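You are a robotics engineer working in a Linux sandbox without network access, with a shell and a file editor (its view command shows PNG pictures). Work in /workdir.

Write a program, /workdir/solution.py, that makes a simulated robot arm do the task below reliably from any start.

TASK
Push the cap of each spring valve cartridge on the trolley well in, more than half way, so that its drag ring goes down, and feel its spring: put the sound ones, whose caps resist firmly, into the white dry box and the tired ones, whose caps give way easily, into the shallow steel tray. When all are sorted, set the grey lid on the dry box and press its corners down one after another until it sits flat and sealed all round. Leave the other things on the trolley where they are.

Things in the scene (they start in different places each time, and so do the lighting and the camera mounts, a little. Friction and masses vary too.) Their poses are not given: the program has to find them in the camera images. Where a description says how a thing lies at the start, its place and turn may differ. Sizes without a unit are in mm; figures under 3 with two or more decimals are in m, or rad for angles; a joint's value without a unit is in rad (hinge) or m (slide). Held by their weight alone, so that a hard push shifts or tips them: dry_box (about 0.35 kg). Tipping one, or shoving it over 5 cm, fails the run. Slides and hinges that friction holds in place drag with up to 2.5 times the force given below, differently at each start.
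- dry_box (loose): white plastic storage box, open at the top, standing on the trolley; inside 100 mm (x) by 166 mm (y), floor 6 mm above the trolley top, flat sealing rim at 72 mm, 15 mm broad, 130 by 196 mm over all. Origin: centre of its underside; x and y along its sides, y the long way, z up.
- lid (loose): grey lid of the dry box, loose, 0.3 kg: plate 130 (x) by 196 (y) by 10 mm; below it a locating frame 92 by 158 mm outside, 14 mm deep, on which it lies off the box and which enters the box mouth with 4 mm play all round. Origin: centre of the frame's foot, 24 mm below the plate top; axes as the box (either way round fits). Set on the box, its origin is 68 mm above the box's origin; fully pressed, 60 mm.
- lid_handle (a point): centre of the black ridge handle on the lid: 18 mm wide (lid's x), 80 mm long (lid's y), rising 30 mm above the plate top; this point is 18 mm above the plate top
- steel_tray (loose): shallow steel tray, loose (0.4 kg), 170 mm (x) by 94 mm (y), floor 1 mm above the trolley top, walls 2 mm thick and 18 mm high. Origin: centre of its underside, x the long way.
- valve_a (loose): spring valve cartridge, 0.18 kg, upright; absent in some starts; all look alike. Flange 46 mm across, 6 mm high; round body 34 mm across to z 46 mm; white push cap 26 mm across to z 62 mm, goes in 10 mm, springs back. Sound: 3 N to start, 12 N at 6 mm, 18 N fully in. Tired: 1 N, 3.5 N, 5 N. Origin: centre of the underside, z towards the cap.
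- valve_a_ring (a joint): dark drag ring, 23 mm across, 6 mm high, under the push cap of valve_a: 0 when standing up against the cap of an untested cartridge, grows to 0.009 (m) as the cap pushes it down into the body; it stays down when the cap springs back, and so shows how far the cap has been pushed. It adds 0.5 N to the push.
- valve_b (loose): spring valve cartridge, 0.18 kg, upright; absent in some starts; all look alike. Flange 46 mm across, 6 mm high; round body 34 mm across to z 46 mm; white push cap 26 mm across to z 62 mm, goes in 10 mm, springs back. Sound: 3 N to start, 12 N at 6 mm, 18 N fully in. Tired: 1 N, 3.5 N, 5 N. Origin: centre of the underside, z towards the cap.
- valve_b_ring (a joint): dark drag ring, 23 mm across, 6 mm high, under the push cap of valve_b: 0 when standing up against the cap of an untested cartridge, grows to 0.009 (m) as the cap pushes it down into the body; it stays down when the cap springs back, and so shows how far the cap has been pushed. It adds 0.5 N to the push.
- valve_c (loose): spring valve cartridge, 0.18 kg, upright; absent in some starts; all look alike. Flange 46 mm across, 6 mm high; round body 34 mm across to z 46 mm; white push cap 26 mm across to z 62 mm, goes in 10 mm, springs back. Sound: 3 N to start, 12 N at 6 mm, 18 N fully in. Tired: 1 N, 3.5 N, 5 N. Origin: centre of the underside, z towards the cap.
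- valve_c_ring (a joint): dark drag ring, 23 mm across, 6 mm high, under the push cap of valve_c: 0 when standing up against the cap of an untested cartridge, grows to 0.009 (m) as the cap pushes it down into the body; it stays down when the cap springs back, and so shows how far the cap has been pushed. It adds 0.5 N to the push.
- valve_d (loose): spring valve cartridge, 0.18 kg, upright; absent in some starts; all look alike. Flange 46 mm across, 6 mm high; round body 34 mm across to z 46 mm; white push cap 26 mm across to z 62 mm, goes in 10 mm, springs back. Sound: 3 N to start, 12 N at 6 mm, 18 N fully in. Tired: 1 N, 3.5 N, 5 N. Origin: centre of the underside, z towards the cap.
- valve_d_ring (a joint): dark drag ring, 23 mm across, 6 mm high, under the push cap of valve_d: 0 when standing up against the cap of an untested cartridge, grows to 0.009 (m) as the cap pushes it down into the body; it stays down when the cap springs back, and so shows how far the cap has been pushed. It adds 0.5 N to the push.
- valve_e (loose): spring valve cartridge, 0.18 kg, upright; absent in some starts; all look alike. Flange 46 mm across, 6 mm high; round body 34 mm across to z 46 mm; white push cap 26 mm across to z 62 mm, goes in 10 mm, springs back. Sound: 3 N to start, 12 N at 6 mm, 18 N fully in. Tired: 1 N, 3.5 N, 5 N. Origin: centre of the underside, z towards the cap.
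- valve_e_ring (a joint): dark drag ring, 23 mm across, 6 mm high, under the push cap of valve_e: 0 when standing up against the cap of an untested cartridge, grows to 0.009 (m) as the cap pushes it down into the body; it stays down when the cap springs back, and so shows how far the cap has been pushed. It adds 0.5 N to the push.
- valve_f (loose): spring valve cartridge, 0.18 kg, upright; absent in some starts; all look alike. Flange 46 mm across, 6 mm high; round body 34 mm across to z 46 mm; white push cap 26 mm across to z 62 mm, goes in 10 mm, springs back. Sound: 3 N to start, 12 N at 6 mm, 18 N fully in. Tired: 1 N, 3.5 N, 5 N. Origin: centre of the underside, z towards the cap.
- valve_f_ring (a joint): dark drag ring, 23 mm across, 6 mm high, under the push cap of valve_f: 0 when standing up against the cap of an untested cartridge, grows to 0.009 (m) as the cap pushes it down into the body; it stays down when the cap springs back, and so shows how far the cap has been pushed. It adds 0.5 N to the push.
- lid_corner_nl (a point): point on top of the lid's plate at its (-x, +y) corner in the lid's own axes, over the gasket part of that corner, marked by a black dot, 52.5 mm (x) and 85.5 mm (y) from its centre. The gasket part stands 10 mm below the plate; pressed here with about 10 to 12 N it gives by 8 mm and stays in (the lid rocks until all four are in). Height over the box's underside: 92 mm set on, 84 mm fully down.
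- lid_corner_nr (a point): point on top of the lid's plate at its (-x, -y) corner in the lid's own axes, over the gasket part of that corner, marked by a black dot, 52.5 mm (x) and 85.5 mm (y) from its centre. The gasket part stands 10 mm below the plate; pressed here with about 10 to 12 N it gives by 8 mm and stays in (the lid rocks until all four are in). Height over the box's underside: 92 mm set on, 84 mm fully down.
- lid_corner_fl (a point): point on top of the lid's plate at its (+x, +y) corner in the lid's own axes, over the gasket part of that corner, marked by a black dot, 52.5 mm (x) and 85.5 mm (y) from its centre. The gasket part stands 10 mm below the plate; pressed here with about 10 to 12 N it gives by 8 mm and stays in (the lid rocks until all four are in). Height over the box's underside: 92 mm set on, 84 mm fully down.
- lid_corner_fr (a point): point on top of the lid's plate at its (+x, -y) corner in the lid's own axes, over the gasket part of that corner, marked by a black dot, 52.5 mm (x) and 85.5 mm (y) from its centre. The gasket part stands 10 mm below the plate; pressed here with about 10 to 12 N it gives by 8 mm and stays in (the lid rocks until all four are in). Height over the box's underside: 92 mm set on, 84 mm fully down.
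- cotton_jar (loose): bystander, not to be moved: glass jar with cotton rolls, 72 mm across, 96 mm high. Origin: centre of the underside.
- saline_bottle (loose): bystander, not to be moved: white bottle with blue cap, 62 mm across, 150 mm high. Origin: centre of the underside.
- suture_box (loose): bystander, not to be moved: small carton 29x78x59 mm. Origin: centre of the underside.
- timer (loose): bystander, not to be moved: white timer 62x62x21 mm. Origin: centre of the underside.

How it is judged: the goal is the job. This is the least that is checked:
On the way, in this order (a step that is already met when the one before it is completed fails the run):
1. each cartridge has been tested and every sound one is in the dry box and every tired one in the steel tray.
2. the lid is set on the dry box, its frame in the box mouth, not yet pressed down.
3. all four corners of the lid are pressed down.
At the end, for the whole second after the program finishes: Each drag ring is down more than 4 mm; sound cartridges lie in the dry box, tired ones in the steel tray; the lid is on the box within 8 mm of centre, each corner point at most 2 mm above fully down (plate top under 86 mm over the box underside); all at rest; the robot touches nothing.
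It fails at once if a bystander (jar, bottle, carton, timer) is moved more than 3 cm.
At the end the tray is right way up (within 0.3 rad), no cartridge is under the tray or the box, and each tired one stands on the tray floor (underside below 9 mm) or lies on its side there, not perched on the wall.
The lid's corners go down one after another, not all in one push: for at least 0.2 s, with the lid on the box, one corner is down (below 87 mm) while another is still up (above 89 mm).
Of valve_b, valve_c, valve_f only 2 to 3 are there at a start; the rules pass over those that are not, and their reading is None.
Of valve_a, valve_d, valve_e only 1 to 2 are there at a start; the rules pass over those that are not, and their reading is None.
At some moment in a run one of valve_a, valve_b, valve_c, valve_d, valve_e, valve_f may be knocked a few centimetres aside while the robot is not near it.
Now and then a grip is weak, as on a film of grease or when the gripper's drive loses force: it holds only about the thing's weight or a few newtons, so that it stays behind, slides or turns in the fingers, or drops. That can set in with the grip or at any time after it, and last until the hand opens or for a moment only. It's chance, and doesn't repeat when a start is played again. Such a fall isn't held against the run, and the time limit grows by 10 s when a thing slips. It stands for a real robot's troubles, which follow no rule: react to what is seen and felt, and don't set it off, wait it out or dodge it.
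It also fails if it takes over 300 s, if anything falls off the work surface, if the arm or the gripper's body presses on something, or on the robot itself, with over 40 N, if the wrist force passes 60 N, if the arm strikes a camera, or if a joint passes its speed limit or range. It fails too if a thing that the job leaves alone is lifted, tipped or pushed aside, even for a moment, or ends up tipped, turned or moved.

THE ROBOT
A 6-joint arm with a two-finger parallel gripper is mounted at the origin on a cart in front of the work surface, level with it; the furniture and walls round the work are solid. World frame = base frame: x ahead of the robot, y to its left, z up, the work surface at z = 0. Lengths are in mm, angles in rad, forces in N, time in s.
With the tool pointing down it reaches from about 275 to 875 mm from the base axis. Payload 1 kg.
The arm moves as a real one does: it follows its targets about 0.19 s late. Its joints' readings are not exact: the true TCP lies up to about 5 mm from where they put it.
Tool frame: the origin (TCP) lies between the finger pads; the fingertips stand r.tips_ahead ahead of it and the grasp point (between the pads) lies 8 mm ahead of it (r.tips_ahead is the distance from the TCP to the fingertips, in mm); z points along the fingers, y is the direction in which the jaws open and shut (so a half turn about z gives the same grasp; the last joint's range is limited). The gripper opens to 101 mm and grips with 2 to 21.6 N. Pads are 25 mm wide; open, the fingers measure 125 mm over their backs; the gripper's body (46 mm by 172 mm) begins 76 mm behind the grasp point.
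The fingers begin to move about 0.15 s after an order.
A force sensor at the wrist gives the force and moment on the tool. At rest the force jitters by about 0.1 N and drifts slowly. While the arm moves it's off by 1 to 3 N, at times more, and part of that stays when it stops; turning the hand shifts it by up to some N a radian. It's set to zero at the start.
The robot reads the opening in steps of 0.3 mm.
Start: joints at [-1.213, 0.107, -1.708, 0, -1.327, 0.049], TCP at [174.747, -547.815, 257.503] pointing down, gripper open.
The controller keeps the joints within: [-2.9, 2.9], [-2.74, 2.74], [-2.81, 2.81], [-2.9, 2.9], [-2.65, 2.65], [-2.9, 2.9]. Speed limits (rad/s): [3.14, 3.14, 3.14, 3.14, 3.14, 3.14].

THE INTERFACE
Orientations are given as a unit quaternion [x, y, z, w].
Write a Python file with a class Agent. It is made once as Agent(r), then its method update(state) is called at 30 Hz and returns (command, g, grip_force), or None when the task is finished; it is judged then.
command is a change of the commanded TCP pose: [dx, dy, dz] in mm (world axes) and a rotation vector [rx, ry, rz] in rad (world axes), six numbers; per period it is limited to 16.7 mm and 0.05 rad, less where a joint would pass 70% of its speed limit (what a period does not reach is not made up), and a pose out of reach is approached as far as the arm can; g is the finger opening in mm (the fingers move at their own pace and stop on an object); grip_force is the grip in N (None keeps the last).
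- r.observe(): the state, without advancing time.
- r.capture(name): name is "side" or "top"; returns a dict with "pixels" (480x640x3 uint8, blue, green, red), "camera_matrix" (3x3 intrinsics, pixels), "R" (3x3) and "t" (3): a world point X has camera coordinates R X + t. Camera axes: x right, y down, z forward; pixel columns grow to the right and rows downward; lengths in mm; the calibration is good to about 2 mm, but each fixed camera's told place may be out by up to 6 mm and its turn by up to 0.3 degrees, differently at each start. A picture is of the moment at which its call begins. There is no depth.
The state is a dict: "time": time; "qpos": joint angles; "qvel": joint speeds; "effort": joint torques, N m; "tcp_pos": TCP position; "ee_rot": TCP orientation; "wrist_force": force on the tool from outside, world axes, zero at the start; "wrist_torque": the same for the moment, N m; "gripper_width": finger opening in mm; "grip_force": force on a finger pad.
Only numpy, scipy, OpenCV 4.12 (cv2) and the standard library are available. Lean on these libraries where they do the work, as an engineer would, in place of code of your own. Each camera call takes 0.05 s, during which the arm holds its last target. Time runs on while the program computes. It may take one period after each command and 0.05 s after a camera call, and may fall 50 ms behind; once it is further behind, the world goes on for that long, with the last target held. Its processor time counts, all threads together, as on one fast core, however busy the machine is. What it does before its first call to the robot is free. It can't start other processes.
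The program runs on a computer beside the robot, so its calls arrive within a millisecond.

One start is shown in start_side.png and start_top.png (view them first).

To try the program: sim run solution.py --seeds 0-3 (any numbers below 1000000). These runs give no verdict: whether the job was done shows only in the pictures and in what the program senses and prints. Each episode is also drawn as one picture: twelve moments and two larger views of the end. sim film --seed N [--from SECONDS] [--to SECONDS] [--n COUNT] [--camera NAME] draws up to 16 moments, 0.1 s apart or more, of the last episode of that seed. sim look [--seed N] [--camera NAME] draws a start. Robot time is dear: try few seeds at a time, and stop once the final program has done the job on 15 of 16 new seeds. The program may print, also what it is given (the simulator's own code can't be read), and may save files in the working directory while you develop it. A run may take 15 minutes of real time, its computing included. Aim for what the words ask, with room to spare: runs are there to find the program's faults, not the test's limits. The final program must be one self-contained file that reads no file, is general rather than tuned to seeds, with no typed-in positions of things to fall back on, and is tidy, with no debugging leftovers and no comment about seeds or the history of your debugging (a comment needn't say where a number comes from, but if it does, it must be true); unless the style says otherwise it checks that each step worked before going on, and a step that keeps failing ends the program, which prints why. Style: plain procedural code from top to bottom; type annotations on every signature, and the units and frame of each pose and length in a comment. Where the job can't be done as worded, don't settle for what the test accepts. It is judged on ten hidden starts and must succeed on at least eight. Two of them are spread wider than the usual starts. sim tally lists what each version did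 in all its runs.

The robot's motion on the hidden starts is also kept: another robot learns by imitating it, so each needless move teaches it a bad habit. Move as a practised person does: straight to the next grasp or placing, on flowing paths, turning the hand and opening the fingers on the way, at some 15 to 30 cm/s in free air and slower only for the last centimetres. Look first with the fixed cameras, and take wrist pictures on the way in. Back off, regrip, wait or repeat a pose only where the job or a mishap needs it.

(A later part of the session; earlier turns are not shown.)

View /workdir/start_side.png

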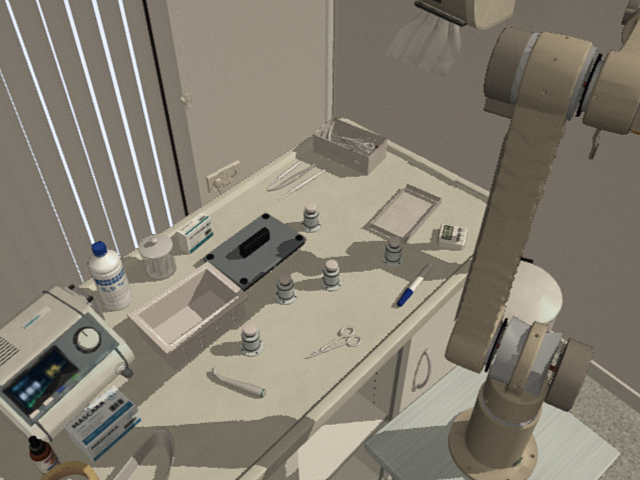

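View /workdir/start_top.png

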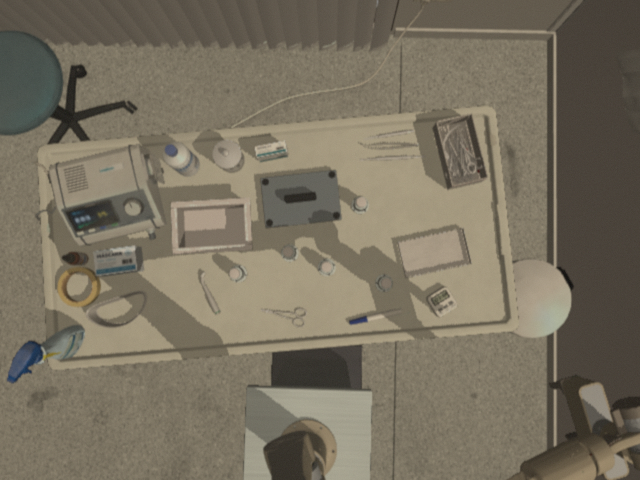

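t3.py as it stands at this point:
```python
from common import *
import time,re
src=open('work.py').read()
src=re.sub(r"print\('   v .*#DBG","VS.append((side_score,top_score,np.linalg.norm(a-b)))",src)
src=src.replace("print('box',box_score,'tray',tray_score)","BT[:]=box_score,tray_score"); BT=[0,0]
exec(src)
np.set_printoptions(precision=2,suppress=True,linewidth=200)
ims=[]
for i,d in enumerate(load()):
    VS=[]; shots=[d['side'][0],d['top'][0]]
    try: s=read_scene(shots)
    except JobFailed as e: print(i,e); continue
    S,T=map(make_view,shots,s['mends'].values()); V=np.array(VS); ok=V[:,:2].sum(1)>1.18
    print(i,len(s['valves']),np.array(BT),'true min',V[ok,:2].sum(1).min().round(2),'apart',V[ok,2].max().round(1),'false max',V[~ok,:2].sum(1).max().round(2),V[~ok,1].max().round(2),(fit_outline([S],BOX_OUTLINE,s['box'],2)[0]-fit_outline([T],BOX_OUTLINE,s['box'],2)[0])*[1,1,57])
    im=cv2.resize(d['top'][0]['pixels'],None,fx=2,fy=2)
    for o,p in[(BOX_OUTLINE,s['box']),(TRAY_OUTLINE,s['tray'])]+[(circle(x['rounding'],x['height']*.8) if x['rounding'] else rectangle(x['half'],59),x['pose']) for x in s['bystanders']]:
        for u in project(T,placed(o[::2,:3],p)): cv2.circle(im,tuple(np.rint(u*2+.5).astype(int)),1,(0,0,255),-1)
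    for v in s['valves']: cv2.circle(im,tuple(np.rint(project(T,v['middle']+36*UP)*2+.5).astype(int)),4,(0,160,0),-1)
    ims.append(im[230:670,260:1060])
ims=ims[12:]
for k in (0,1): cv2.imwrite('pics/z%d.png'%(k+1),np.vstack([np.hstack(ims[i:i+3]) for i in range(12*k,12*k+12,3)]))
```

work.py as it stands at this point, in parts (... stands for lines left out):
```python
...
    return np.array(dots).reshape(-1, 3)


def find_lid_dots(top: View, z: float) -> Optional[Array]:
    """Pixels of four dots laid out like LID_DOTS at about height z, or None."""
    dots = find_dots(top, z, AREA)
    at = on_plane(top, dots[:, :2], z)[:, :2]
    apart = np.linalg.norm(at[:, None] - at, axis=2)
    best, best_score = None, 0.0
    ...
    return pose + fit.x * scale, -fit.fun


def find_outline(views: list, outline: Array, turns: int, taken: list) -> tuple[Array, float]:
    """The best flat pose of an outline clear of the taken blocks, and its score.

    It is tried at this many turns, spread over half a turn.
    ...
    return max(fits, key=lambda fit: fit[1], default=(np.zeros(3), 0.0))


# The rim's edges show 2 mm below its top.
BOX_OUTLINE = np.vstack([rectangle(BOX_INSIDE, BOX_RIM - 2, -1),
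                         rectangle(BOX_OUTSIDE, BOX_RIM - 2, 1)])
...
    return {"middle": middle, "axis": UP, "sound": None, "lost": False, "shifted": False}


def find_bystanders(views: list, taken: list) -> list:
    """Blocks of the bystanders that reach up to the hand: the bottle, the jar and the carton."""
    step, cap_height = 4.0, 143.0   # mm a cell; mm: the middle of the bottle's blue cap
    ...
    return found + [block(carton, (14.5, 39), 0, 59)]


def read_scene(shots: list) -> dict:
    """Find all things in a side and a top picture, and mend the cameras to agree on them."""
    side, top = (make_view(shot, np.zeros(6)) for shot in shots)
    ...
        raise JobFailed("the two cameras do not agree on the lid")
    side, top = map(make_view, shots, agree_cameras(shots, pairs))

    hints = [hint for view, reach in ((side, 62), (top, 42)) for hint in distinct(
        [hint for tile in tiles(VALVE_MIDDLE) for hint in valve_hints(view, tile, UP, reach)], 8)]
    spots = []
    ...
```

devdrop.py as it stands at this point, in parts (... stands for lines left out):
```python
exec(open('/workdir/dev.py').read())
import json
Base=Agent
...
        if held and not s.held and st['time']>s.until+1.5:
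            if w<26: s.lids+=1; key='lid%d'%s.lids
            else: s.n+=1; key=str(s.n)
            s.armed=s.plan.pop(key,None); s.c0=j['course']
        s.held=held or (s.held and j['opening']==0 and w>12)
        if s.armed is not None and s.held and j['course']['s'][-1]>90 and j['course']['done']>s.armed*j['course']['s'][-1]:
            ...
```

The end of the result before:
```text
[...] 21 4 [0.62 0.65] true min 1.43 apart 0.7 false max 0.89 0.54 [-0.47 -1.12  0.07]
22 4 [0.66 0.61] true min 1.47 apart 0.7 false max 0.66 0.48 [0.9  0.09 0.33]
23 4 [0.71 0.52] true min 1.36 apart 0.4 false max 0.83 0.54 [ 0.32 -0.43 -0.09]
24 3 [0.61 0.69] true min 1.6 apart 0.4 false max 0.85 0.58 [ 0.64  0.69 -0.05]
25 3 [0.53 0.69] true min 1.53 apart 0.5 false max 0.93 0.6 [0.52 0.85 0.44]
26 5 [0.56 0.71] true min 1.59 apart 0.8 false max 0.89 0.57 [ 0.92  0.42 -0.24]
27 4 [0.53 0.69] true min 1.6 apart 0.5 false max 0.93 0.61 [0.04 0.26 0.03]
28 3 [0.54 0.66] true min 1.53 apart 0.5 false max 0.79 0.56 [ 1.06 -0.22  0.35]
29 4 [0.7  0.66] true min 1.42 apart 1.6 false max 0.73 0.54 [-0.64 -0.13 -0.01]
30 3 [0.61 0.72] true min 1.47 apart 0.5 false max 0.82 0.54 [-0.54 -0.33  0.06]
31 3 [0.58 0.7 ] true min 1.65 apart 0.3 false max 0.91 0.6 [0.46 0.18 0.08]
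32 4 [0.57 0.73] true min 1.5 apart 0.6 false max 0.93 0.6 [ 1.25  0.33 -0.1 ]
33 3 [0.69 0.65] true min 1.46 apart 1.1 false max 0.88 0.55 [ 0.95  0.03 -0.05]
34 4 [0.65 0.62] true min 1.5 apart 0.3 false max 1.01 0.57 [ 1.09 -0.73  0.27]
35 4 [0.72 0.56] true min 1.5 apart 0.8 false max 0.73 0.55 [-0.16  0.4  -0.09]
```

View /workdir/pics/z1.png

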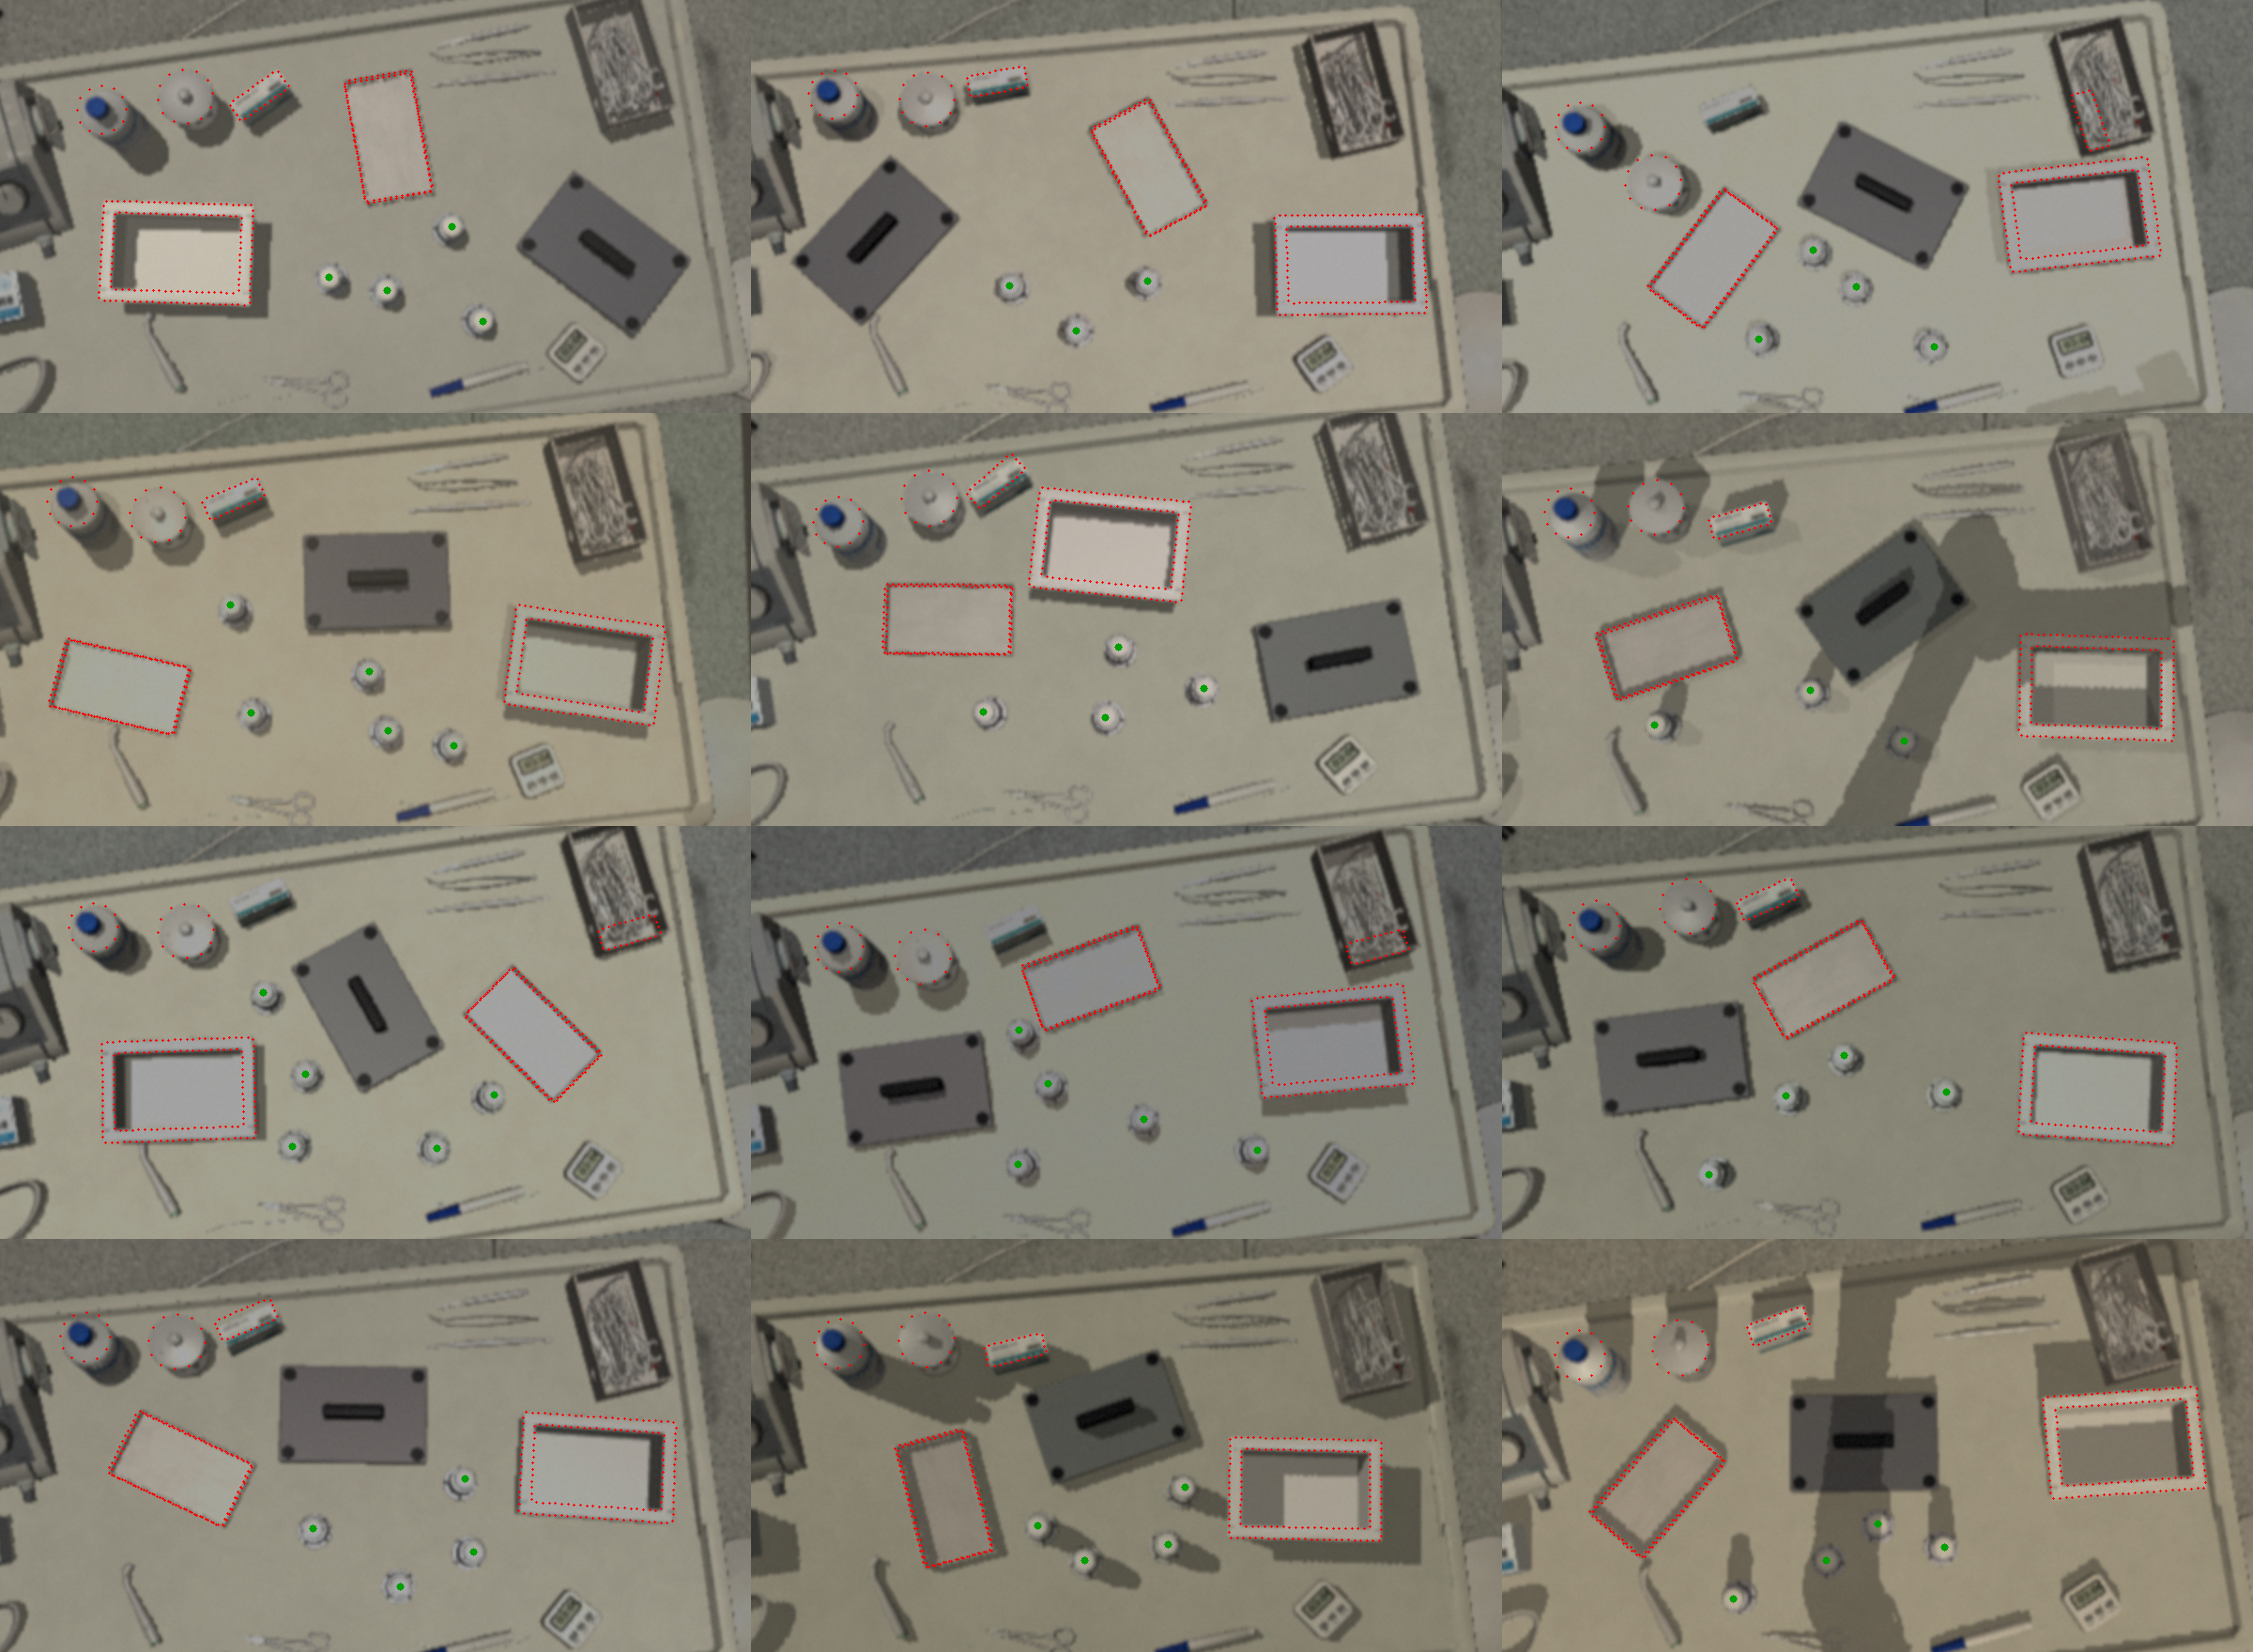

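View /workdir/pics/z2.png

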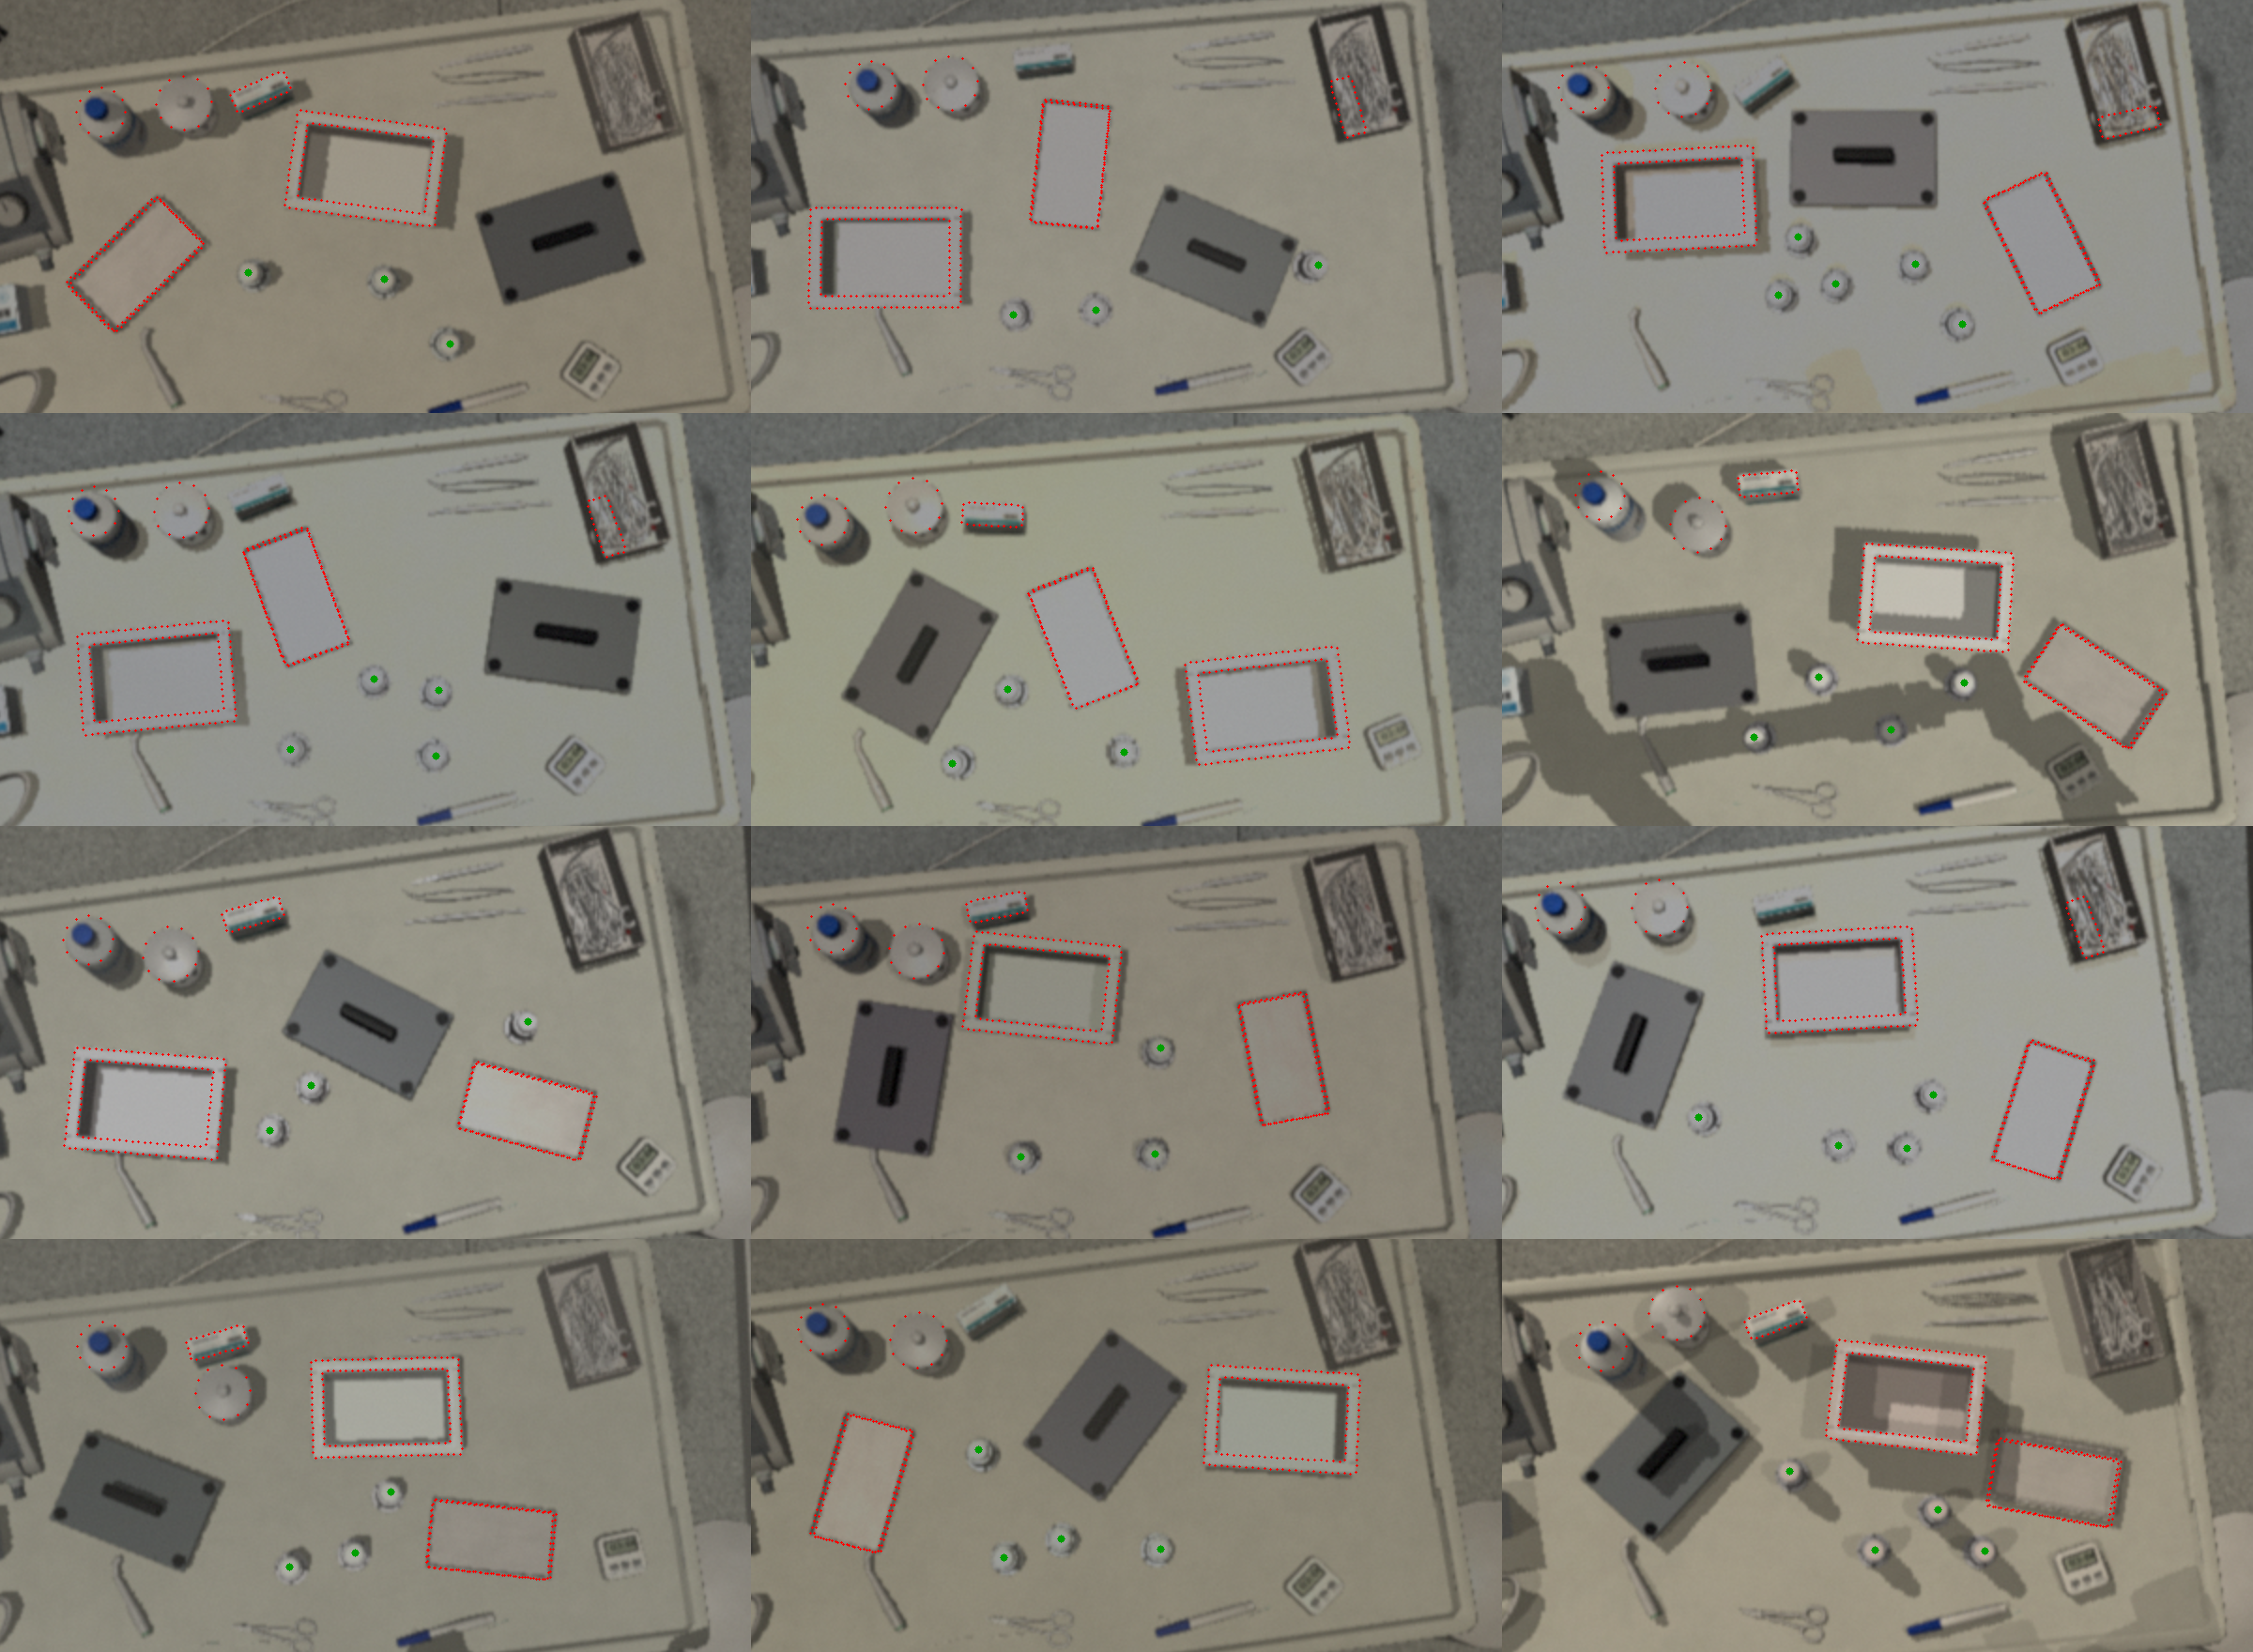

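```bash
cd /workdir; python3 - <<'E'
exec(open('ed.py').read())
i=s.index('def find_outline'); j=s.index('# The rim\'s edges')
f=s[i:j].replace("AREA","area").replace('''def find_outline(views: list, outline: Array, turns: int, taken: list) -> tuple[Array, float]:
    """The best flat pose of an outline clear of the taken blocks, and its score.''','''def find_outline(views: list, outline: Array, turns: int, taken: list,
                 area: Array = AREA) -> tuple[Array, float]:
    """The best flat pose of an outline in an area, clear of the taken blocks, and its score.''')
s=s[:i]+f+s[j:]
span('def find_bystanders','def read_scene','''def coloured_spots(views: list, tint: Callable[[Array], Array], z: float, count: int) -> list:
    """(x, y) of the places at height z where both cameras see most of a tint of (blue, green, red)."""
    step, shares = 4.0, []  # mm a cell
    for view in views:
        flat = plan_view(view, view["colour"], z, AREA, step)
        shares.append(cv2.GaussianBlur(np.maximum(tint(*cv2.split(flat)), 0) / (flat.sum(axis=2) + 60),
                                       (0, 0), 2))
    return [AREA[0] + step * cell for cell in peaks(np.minimum(*shares), 15, 0.005, count)]


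def find_bystanders(views: list, taken: list) -> list:
    """Blocks of the bystanders that reach up to the hand: the bottle, the jar and cartons."""
    found = [block(np.r_[spot, 0], (0, 0), 31, 150)     # the bottle, by its blue cap
             for spot in coloured_spots(views, lambda b, g, r: b - g, 143, 1)]
    jar, _ = find_outline(views, circle(36, 76), 1, taken + found)
    found.append(block(jar, (0, 0), 36, 96))
    for spot in coloured_spots(views, lambda b, g, r: np.minimum(b, g) - r - abs(b - g), 57, 2):
        carton, _ = find_outline(views, rectangle((14.5, 39), 59, 1), 18, taken,
                                 spot + np.array([[-64.0], [64.0]]))    # round its teal stripe
        found.append(block(carton, (14.5, 39), 0, 59))
    return found


''')
s=s.replace("tint: Callable[[Array], Array]","tint: Callable[..., Array]")
span('def read_scene','    hints = [hint for view, reach','''def pair_lid_dots(side: View, top: View) -> list:
    """(side pixel, top pixel, z) of the dots of the lying lid, in the order of LID_DOTS.

    A dot that one camera misses gets its pixel from the other camera's sight of it.
    """
    for first, other in ((top, side), (side, top)):
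        four = find_lid_dots(first, LID_LYING)
        dots = find_dots(other, LID_LYING, AREA)[:, :2]
        if four is None or len(dots) == 0:
            continue
        guesses = project(other, on_plane(first, four, LID_LYING))
        misses = np.array([dots[np.linalg.norm(dots - guess, axis=1).argmin()] for guess in guesses])
        misses -= guesses
        met = np.linalg.norm(misses, axis=1) < 14   # pixels
        if met.any():
            misses[~met] = np.median(misses[met], axis=0)
            both = (guesses + misses, four) if first is top else (four, guesses + misses)
            return [(a, b, LID_LYING) for a, b in zip(*both)]
    raise JobFailed("the lid is not in sight")


def read_scene(shots: list) -> dict:
    """Find all things in a side and a top picture, and mend the cameras to agree on them."""
    pairs = pair_lid_dots(*(make_view(shot, np.zeros(6)) for shot in shots))
    top_dots = np.array([pair[1] for pair in pairs])
    side, top = map(make_view, shots, agree_cameras(shots, pairs))

''')
rep("def find_lid_dots(top: View","def find_lid_dots(view: View"); rep("dots = find_dots(top, z, AREA)\n    at = on_plane(top,","dots = find_dots(view, z, AREA)\n    at = on_plane(view,")
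save()
s=open('devdrop.py').read()
s=s.replace("exec(open('/workdir/dev.py').read())","exec(open('/workdir/dev.py').read().replace(\".read(),'work.py'\",\".read().replace('low[0] + 4, 14','low[0] + 4, 33'),'work.py'\"))")
s=s.replace("s.armed=s.plan.pop(key,None);","s.armed=s.plan.pop(key,None); s.armed=np.random.default_rng(int(st['time']*1000)).choice(s.armed) if s.armed else None;")
open('devdrop.py','w').write(s)
E
OMP_NUM_THREADS=1 python3 t3.py | cut -c1-70 | awk '{printf "%s:%s ",$1,$2}'; echo '{"lid1":[0.3,0.55,0.7],"lid2":[0.8,0.9]}' > plan.json
sim run devdrop.py --seeds 112-115 2>&1 | grep -v '^ *v ' > out.txt; grep -v -e ' hand \[' -e learn -e closed -e recheck -e 'moved?' -e place -e TEST -e early out.txt | awk '/felt/{f=$0;next} /CORNER/{print substr(f,index(f,"|")), $0;next} {print}'
```

View /workdir/pics/z2.png

```text
0:3 1:4 2:4 3:5 4:3 5:3 6:5 7:5 8:5 9:5 10:3 11:4 12:4 13:3 14:4 15:5 16:4 17:3 18:5 19:5 20:4 21:4 22:4 23:4 24:3 25:3 26:5 27:4 28:3 29:4 30:3 31:3 32:4 33:3 34:4 35:4 seed 112: ran (53.64 s, 1.27 s of it while the program computed)
  peaks (forces smoothed over 0.04 s; joint_speed as a share of its limit): {'wrist_N': 34.2, 'joint_speed': 0.35}
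  printed:
    box 0.6065514087213265 tray 0.6908446417358369
    *** DROP 23.83 [ 550.88 -277.4   125.35]
       WEAK 24.17 0.0
       SLIP lid 24.33 [ 585.64 -184.06  144.61] 9.652 0.0
    At 24.3 s the lid slipped out of the fingers.
       LID 0 [ 52.1 268.2] -0.429 [24.2 24.4 23.9 23.8]
          search lid 8 (array([ 538.93, -250.37,   24.03]), array([-0.,  0.,  1.]))
    *** DROP 30.70 [ 591.42 -128.78  163.35]
       WEAK 31.03 0.0
       SLIP lid 31.73 [645.7  -20.26 123.97] 0.508 3.3875874802151884
    At 31.7 s the lid slipped out of the fingers.
       LID 1 [ 63.2 242.4] -0.384 [25.5 24.9 24.1 24.7]
          search lid 8 (array([615.47, -70.77,  96.14]), array([-0.,  0.,  1.]))
          track 34.6 45 [634.66 -75.52  32.  ] True 0.46 [614.31   3.89  32.  ] 
          track 36.9 45 [634.66 -75.52  32.  ] True 0.46 [614.31   3.89  32.  ] 
       HELD 5 [-0.1 -0.2 -7.7] [0.2 0.2] -0.000
       LID 5 [-1.1 -0.1] 0.004 [92.4 92.7 92.  91.8]
| slide [ 0.6 -0.2]        CORNER 1.2 33.4
| slide [ 0.4 -0.4]        CORNER 1.2 33.6
| slide [ 2.1 -0.3]        CORNER 1.6 34.1
| slide [1.4 0.7]        CORNER 0.4 33.6
       LID 6 [-1.  -0.5] -0.001 [84.5 84.8 84.3 84.1]
    Done: the cartridges are sorted and the lid is sealed.
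    LOG 1cc24
seed 113: ran (53.88 s, 1.16 s of it while the program computed)
  peaks (forces smoothed over 0.04 s; joint_speed as a share of its limit): {'wrist_N': 34.51, 'joint_speed': 0.29}
  printed:
    box 0.5316426719858026 tray 0.6923326910389365
          track 14.4 45 [ 501.6  -303.82   26.  ] None 0.40 [ 502.87 -422.29   26.  ] 
    *** DROP 26.58 [498.44  50.02 164.42]
       WEAK 26.92 0.0
       SLIP lid 27.08 [498.11 191.34 144.51] 9.652 0.0
    At 27.1 s the lid slipped out of the fingers.
       LID 0 [   2.9 -434.1] 0.401 [24.2 23.9 23.7 24. ]
          search lid 8 (array([491.42, 107.34,  73.01]), array([ 0.  , -0.4 ,  0.92]))
    *** DROP 34.62 [490.16 169.28 161.34]
       WEAK 34.96 0.0
       HELD 6 [  1.2 -10.3 -27.9] [-0.1  2.4] 0.027
       LID 5 [  4.8 -11.8] -0.007 [95.6 95.4 91.1 91.3]
    At 37.0 s the lid's frame is not in the box mouth.
          track 37.8 45 [495.25 314.67  32.  ] True 0.42 [473.5  324.21  32.  ] 
          track 37.8 45 [497.46 207.93  32.  ] True 0.43 [465.87 210.88  32.  ] 
          track 38.0 45 [495.25 314.67  32.  ] True 0.42 [473.5  324.21  32.  ] 
          track 38.0 45 [497.46 207.93  32.  ] True 0.44 [465.87 210.88  32.  ] 
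       HELD 6 [ 0.8 -1.  -6.7] [-0.2  2.3] -0.001
       LID 6 [2.  0.2] 0.001 [90.9 90.1 89.4 90.1]
| slide [0.2 0.1]        CORNER 0.6 33.1
| slide [0.8 0.2]        CORNER 0.6 33.5
| slide [2.3 0.7]        CORNER 1.2 33.1
| slide [0.8 1. ]        CORNER 0.4 33.4
       LID 7 [2.2 0.2] 0.002 [82.9 82.9 82.5 82.5]
    Done: the cartridges are sorted and the lid is sealed.
    LOG 11700
seed 114: ran (64.71 s, 1.19 s of it while the program computed)
  peaks (forces smoothed over 0.04 s; joint_speed as a share of its limit): {'wrist_N': 34.03, 'joint_speed': 0.5}
  printed:
    box 0.5570371120099493 tray 0.7140792538920043
          track 13.7 45 [469.59   7.17  26.  ] None 0.88 [463.   -22.81  26.  ] MOVED
          track 19.9 45 [ 492.16 -286.69   27.  ] False 0.35 [ 611.89 -360.14   27.  ] 
          track 33.3 45 [ 492.27 -286.73   27.  ] False 0.43 [ 492.27 -286.73   27.  ] 
          track 33.3 45 [581.48 156.71  32.  ] True 0.42 [568.52 175.17  32.  ] 
    *** DROP 36.94 [622.23  66.76 163.96]
       WEAK 37.27 0.0
       SLIP lid 37.44 [584.26 193.54 139.26] 9.652 0.0
    At 37.4 s the lid slipped out of the fingers.
       LID 0 [  49.7 -241.2] 0.055 [23.8 24.  24.  23.8]
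          search lid 8 (array([591.92, 123.58,  95.83]), array([-0., -0.,  1.]))
          track 40.9 45 [578.19 210.2   32.  ] True 0.46 [569.28 186.71  32.  ] 
          track 40.9 45 [581.47 156.7   32.  ] True 0.00 None 
          track 43.7 45 [578.19 210.2   32.  ] True 0.45 [569.28 186.71  32.  ] 
          track 43.7 45 [581.47 156.7   32.  ] True 0.00 None 
    *** DROP 45.19 [594.17 153.36 149.86]
       WEAK 45.52 0.0
       HELD 5 [  0.7  -7.4 -25.5] [-0.2  2.9] 0.011
       LID 6 [ 3.8 -8.1] -0.001 [90.9 91.3 96.9 96.4]
    At 47.4 s the lid's frame is not in the box mouth.
          track 48.2 45 [578.19 210.2   32.  ] True 0.45 [550.83 176.74  32.  ] 
          track 48.2 45 [581.47 156.7   32.  ] True 0.44 [551.18 179.2   32.  ] 
          track 48.2 45 [576.57 263.84  32.  ] True 0.48 [550.75 174.75  32.  ] 
          track 48.3 45 [578.19 210.2   32.  ] True 0.43 [550.83 176.74  32.  ] 
          track 48.3 45 [581.47 156.7   32.  ] True 0.44 [551.18 179.2   32.  ] 
          track 48.3 45 [576.57 263.84  32.  ] True 0.47 [550.75 174.75  32.  ] 
       HELD 5 [ 0.1 -0.5 -7.7] [0.3 3.9] 0.003
       LID 5 [2.2 0.3] 0.001 [89.2 89.3 92.2 92. ]
| slide [1.9 0.9]        CORNER 1.9 33.3
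| slide [1.2 0.8]        CORNER 1.2 33.4
| slide [-0.1 -0. ]        CORNER 0.7 33.5
| slide [-0.4 -0.5]        CORNER 0.9 33.5
       LID 7 [ 2.2 -0.5] 0.001 [84.2 84.4 84.6 84.4]
    Done: the cartridges are sorted and the lid is sealed.
    LOG 37dd2
seed 115: ran (48.58 s, 0.94 s of it while the program computed)
  peaks (forces smoothed over 0.04 s; joint_speed as a share of its limit): {'wrist_N': 19.08, 'joint_speed': 0.26}
  printed:
    box 0.5259314201398946 tray 0.6876900881389174
       WEAK 18.18 11.927812099456787
    *** DROP 32.92 [547.37 -87.68 165.63]
       WEAK 33.25 0.0
       SLIP lid 33.42 [531.53  46.21 147.77] 9.652 0.0
    At 33.4 s the lid slipped out of the fingers.
       LID 0 [   9.4 -535.7] 0.242 [23.8 23.9 23.9 23.9]
          search lid 7 (array([522.61, -13.86,  52.67]), array([-0.64,  0.07,  0.77]))
          track 36.2 45 [585.04  43.75  27.  ] False 0.38 [627.23  96.74  27.  ] 
          track 38.2 45 [662.84  74.59  26.  ] False 0.70 [653.43  91.88  26.  ] MOVED
          track 38.2 45 [585.04  43.75  27.  ] False 0.36 [614.45 113.53  27.  ] 
    At 39.1 s the fingers missed the lid's handle.
       LID 6 [  -5.1 -249. ] 0.200 [85.6 19.4 19.  85.3]
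          track 40.1 45 [585.04  43.75  27.  ] False 0.37 [614.45 113.53  27.  ] 
    At 41.2 s the fingers missed the lid's handle.
       LID 6 [  -3.3 -248.5] 0.199 [85.8 19.3 19.1 85.5]
          track 42.1 45 [585.04  43.75  27.  ] False 0.36 [614.45 113.53  27.  ] 
    At 43.2 s the fingers missed the lid's handle.
       LID 6 [  -0.4 -248.7] 0.202 [86.3 21.4 19.2 84.1]
          track 44.1 45 [585.04  43.75  27.  ] False 0.37 [614.45 113.53  27.  ] 
    At 45.2 s the fingers missed the lid's handle.
       LID 6 [   3.1 -250. ] 0.201 [87.  24.  19.3 82.3]
          track 46.2 45 [585.04  43.75  27.  ] False 0.37 [614.45 113.53  27.  ] 
    At 47.2 s the fingers missed the lid's handle.
    Stopped: 5 times the fingers missed the lid's handle.
    LOG 88e88
seed 112 drawn, picture: /workdir/pics/film_59_112.png
seed 113 drawn, picture: /workdir/pics/film_59_113.png
seed 114 drawn, picture: /workdir/pics/film_59_114.png
seed 115 drawn, picture: /workdir/pics/film_59_115.png
4 run
```

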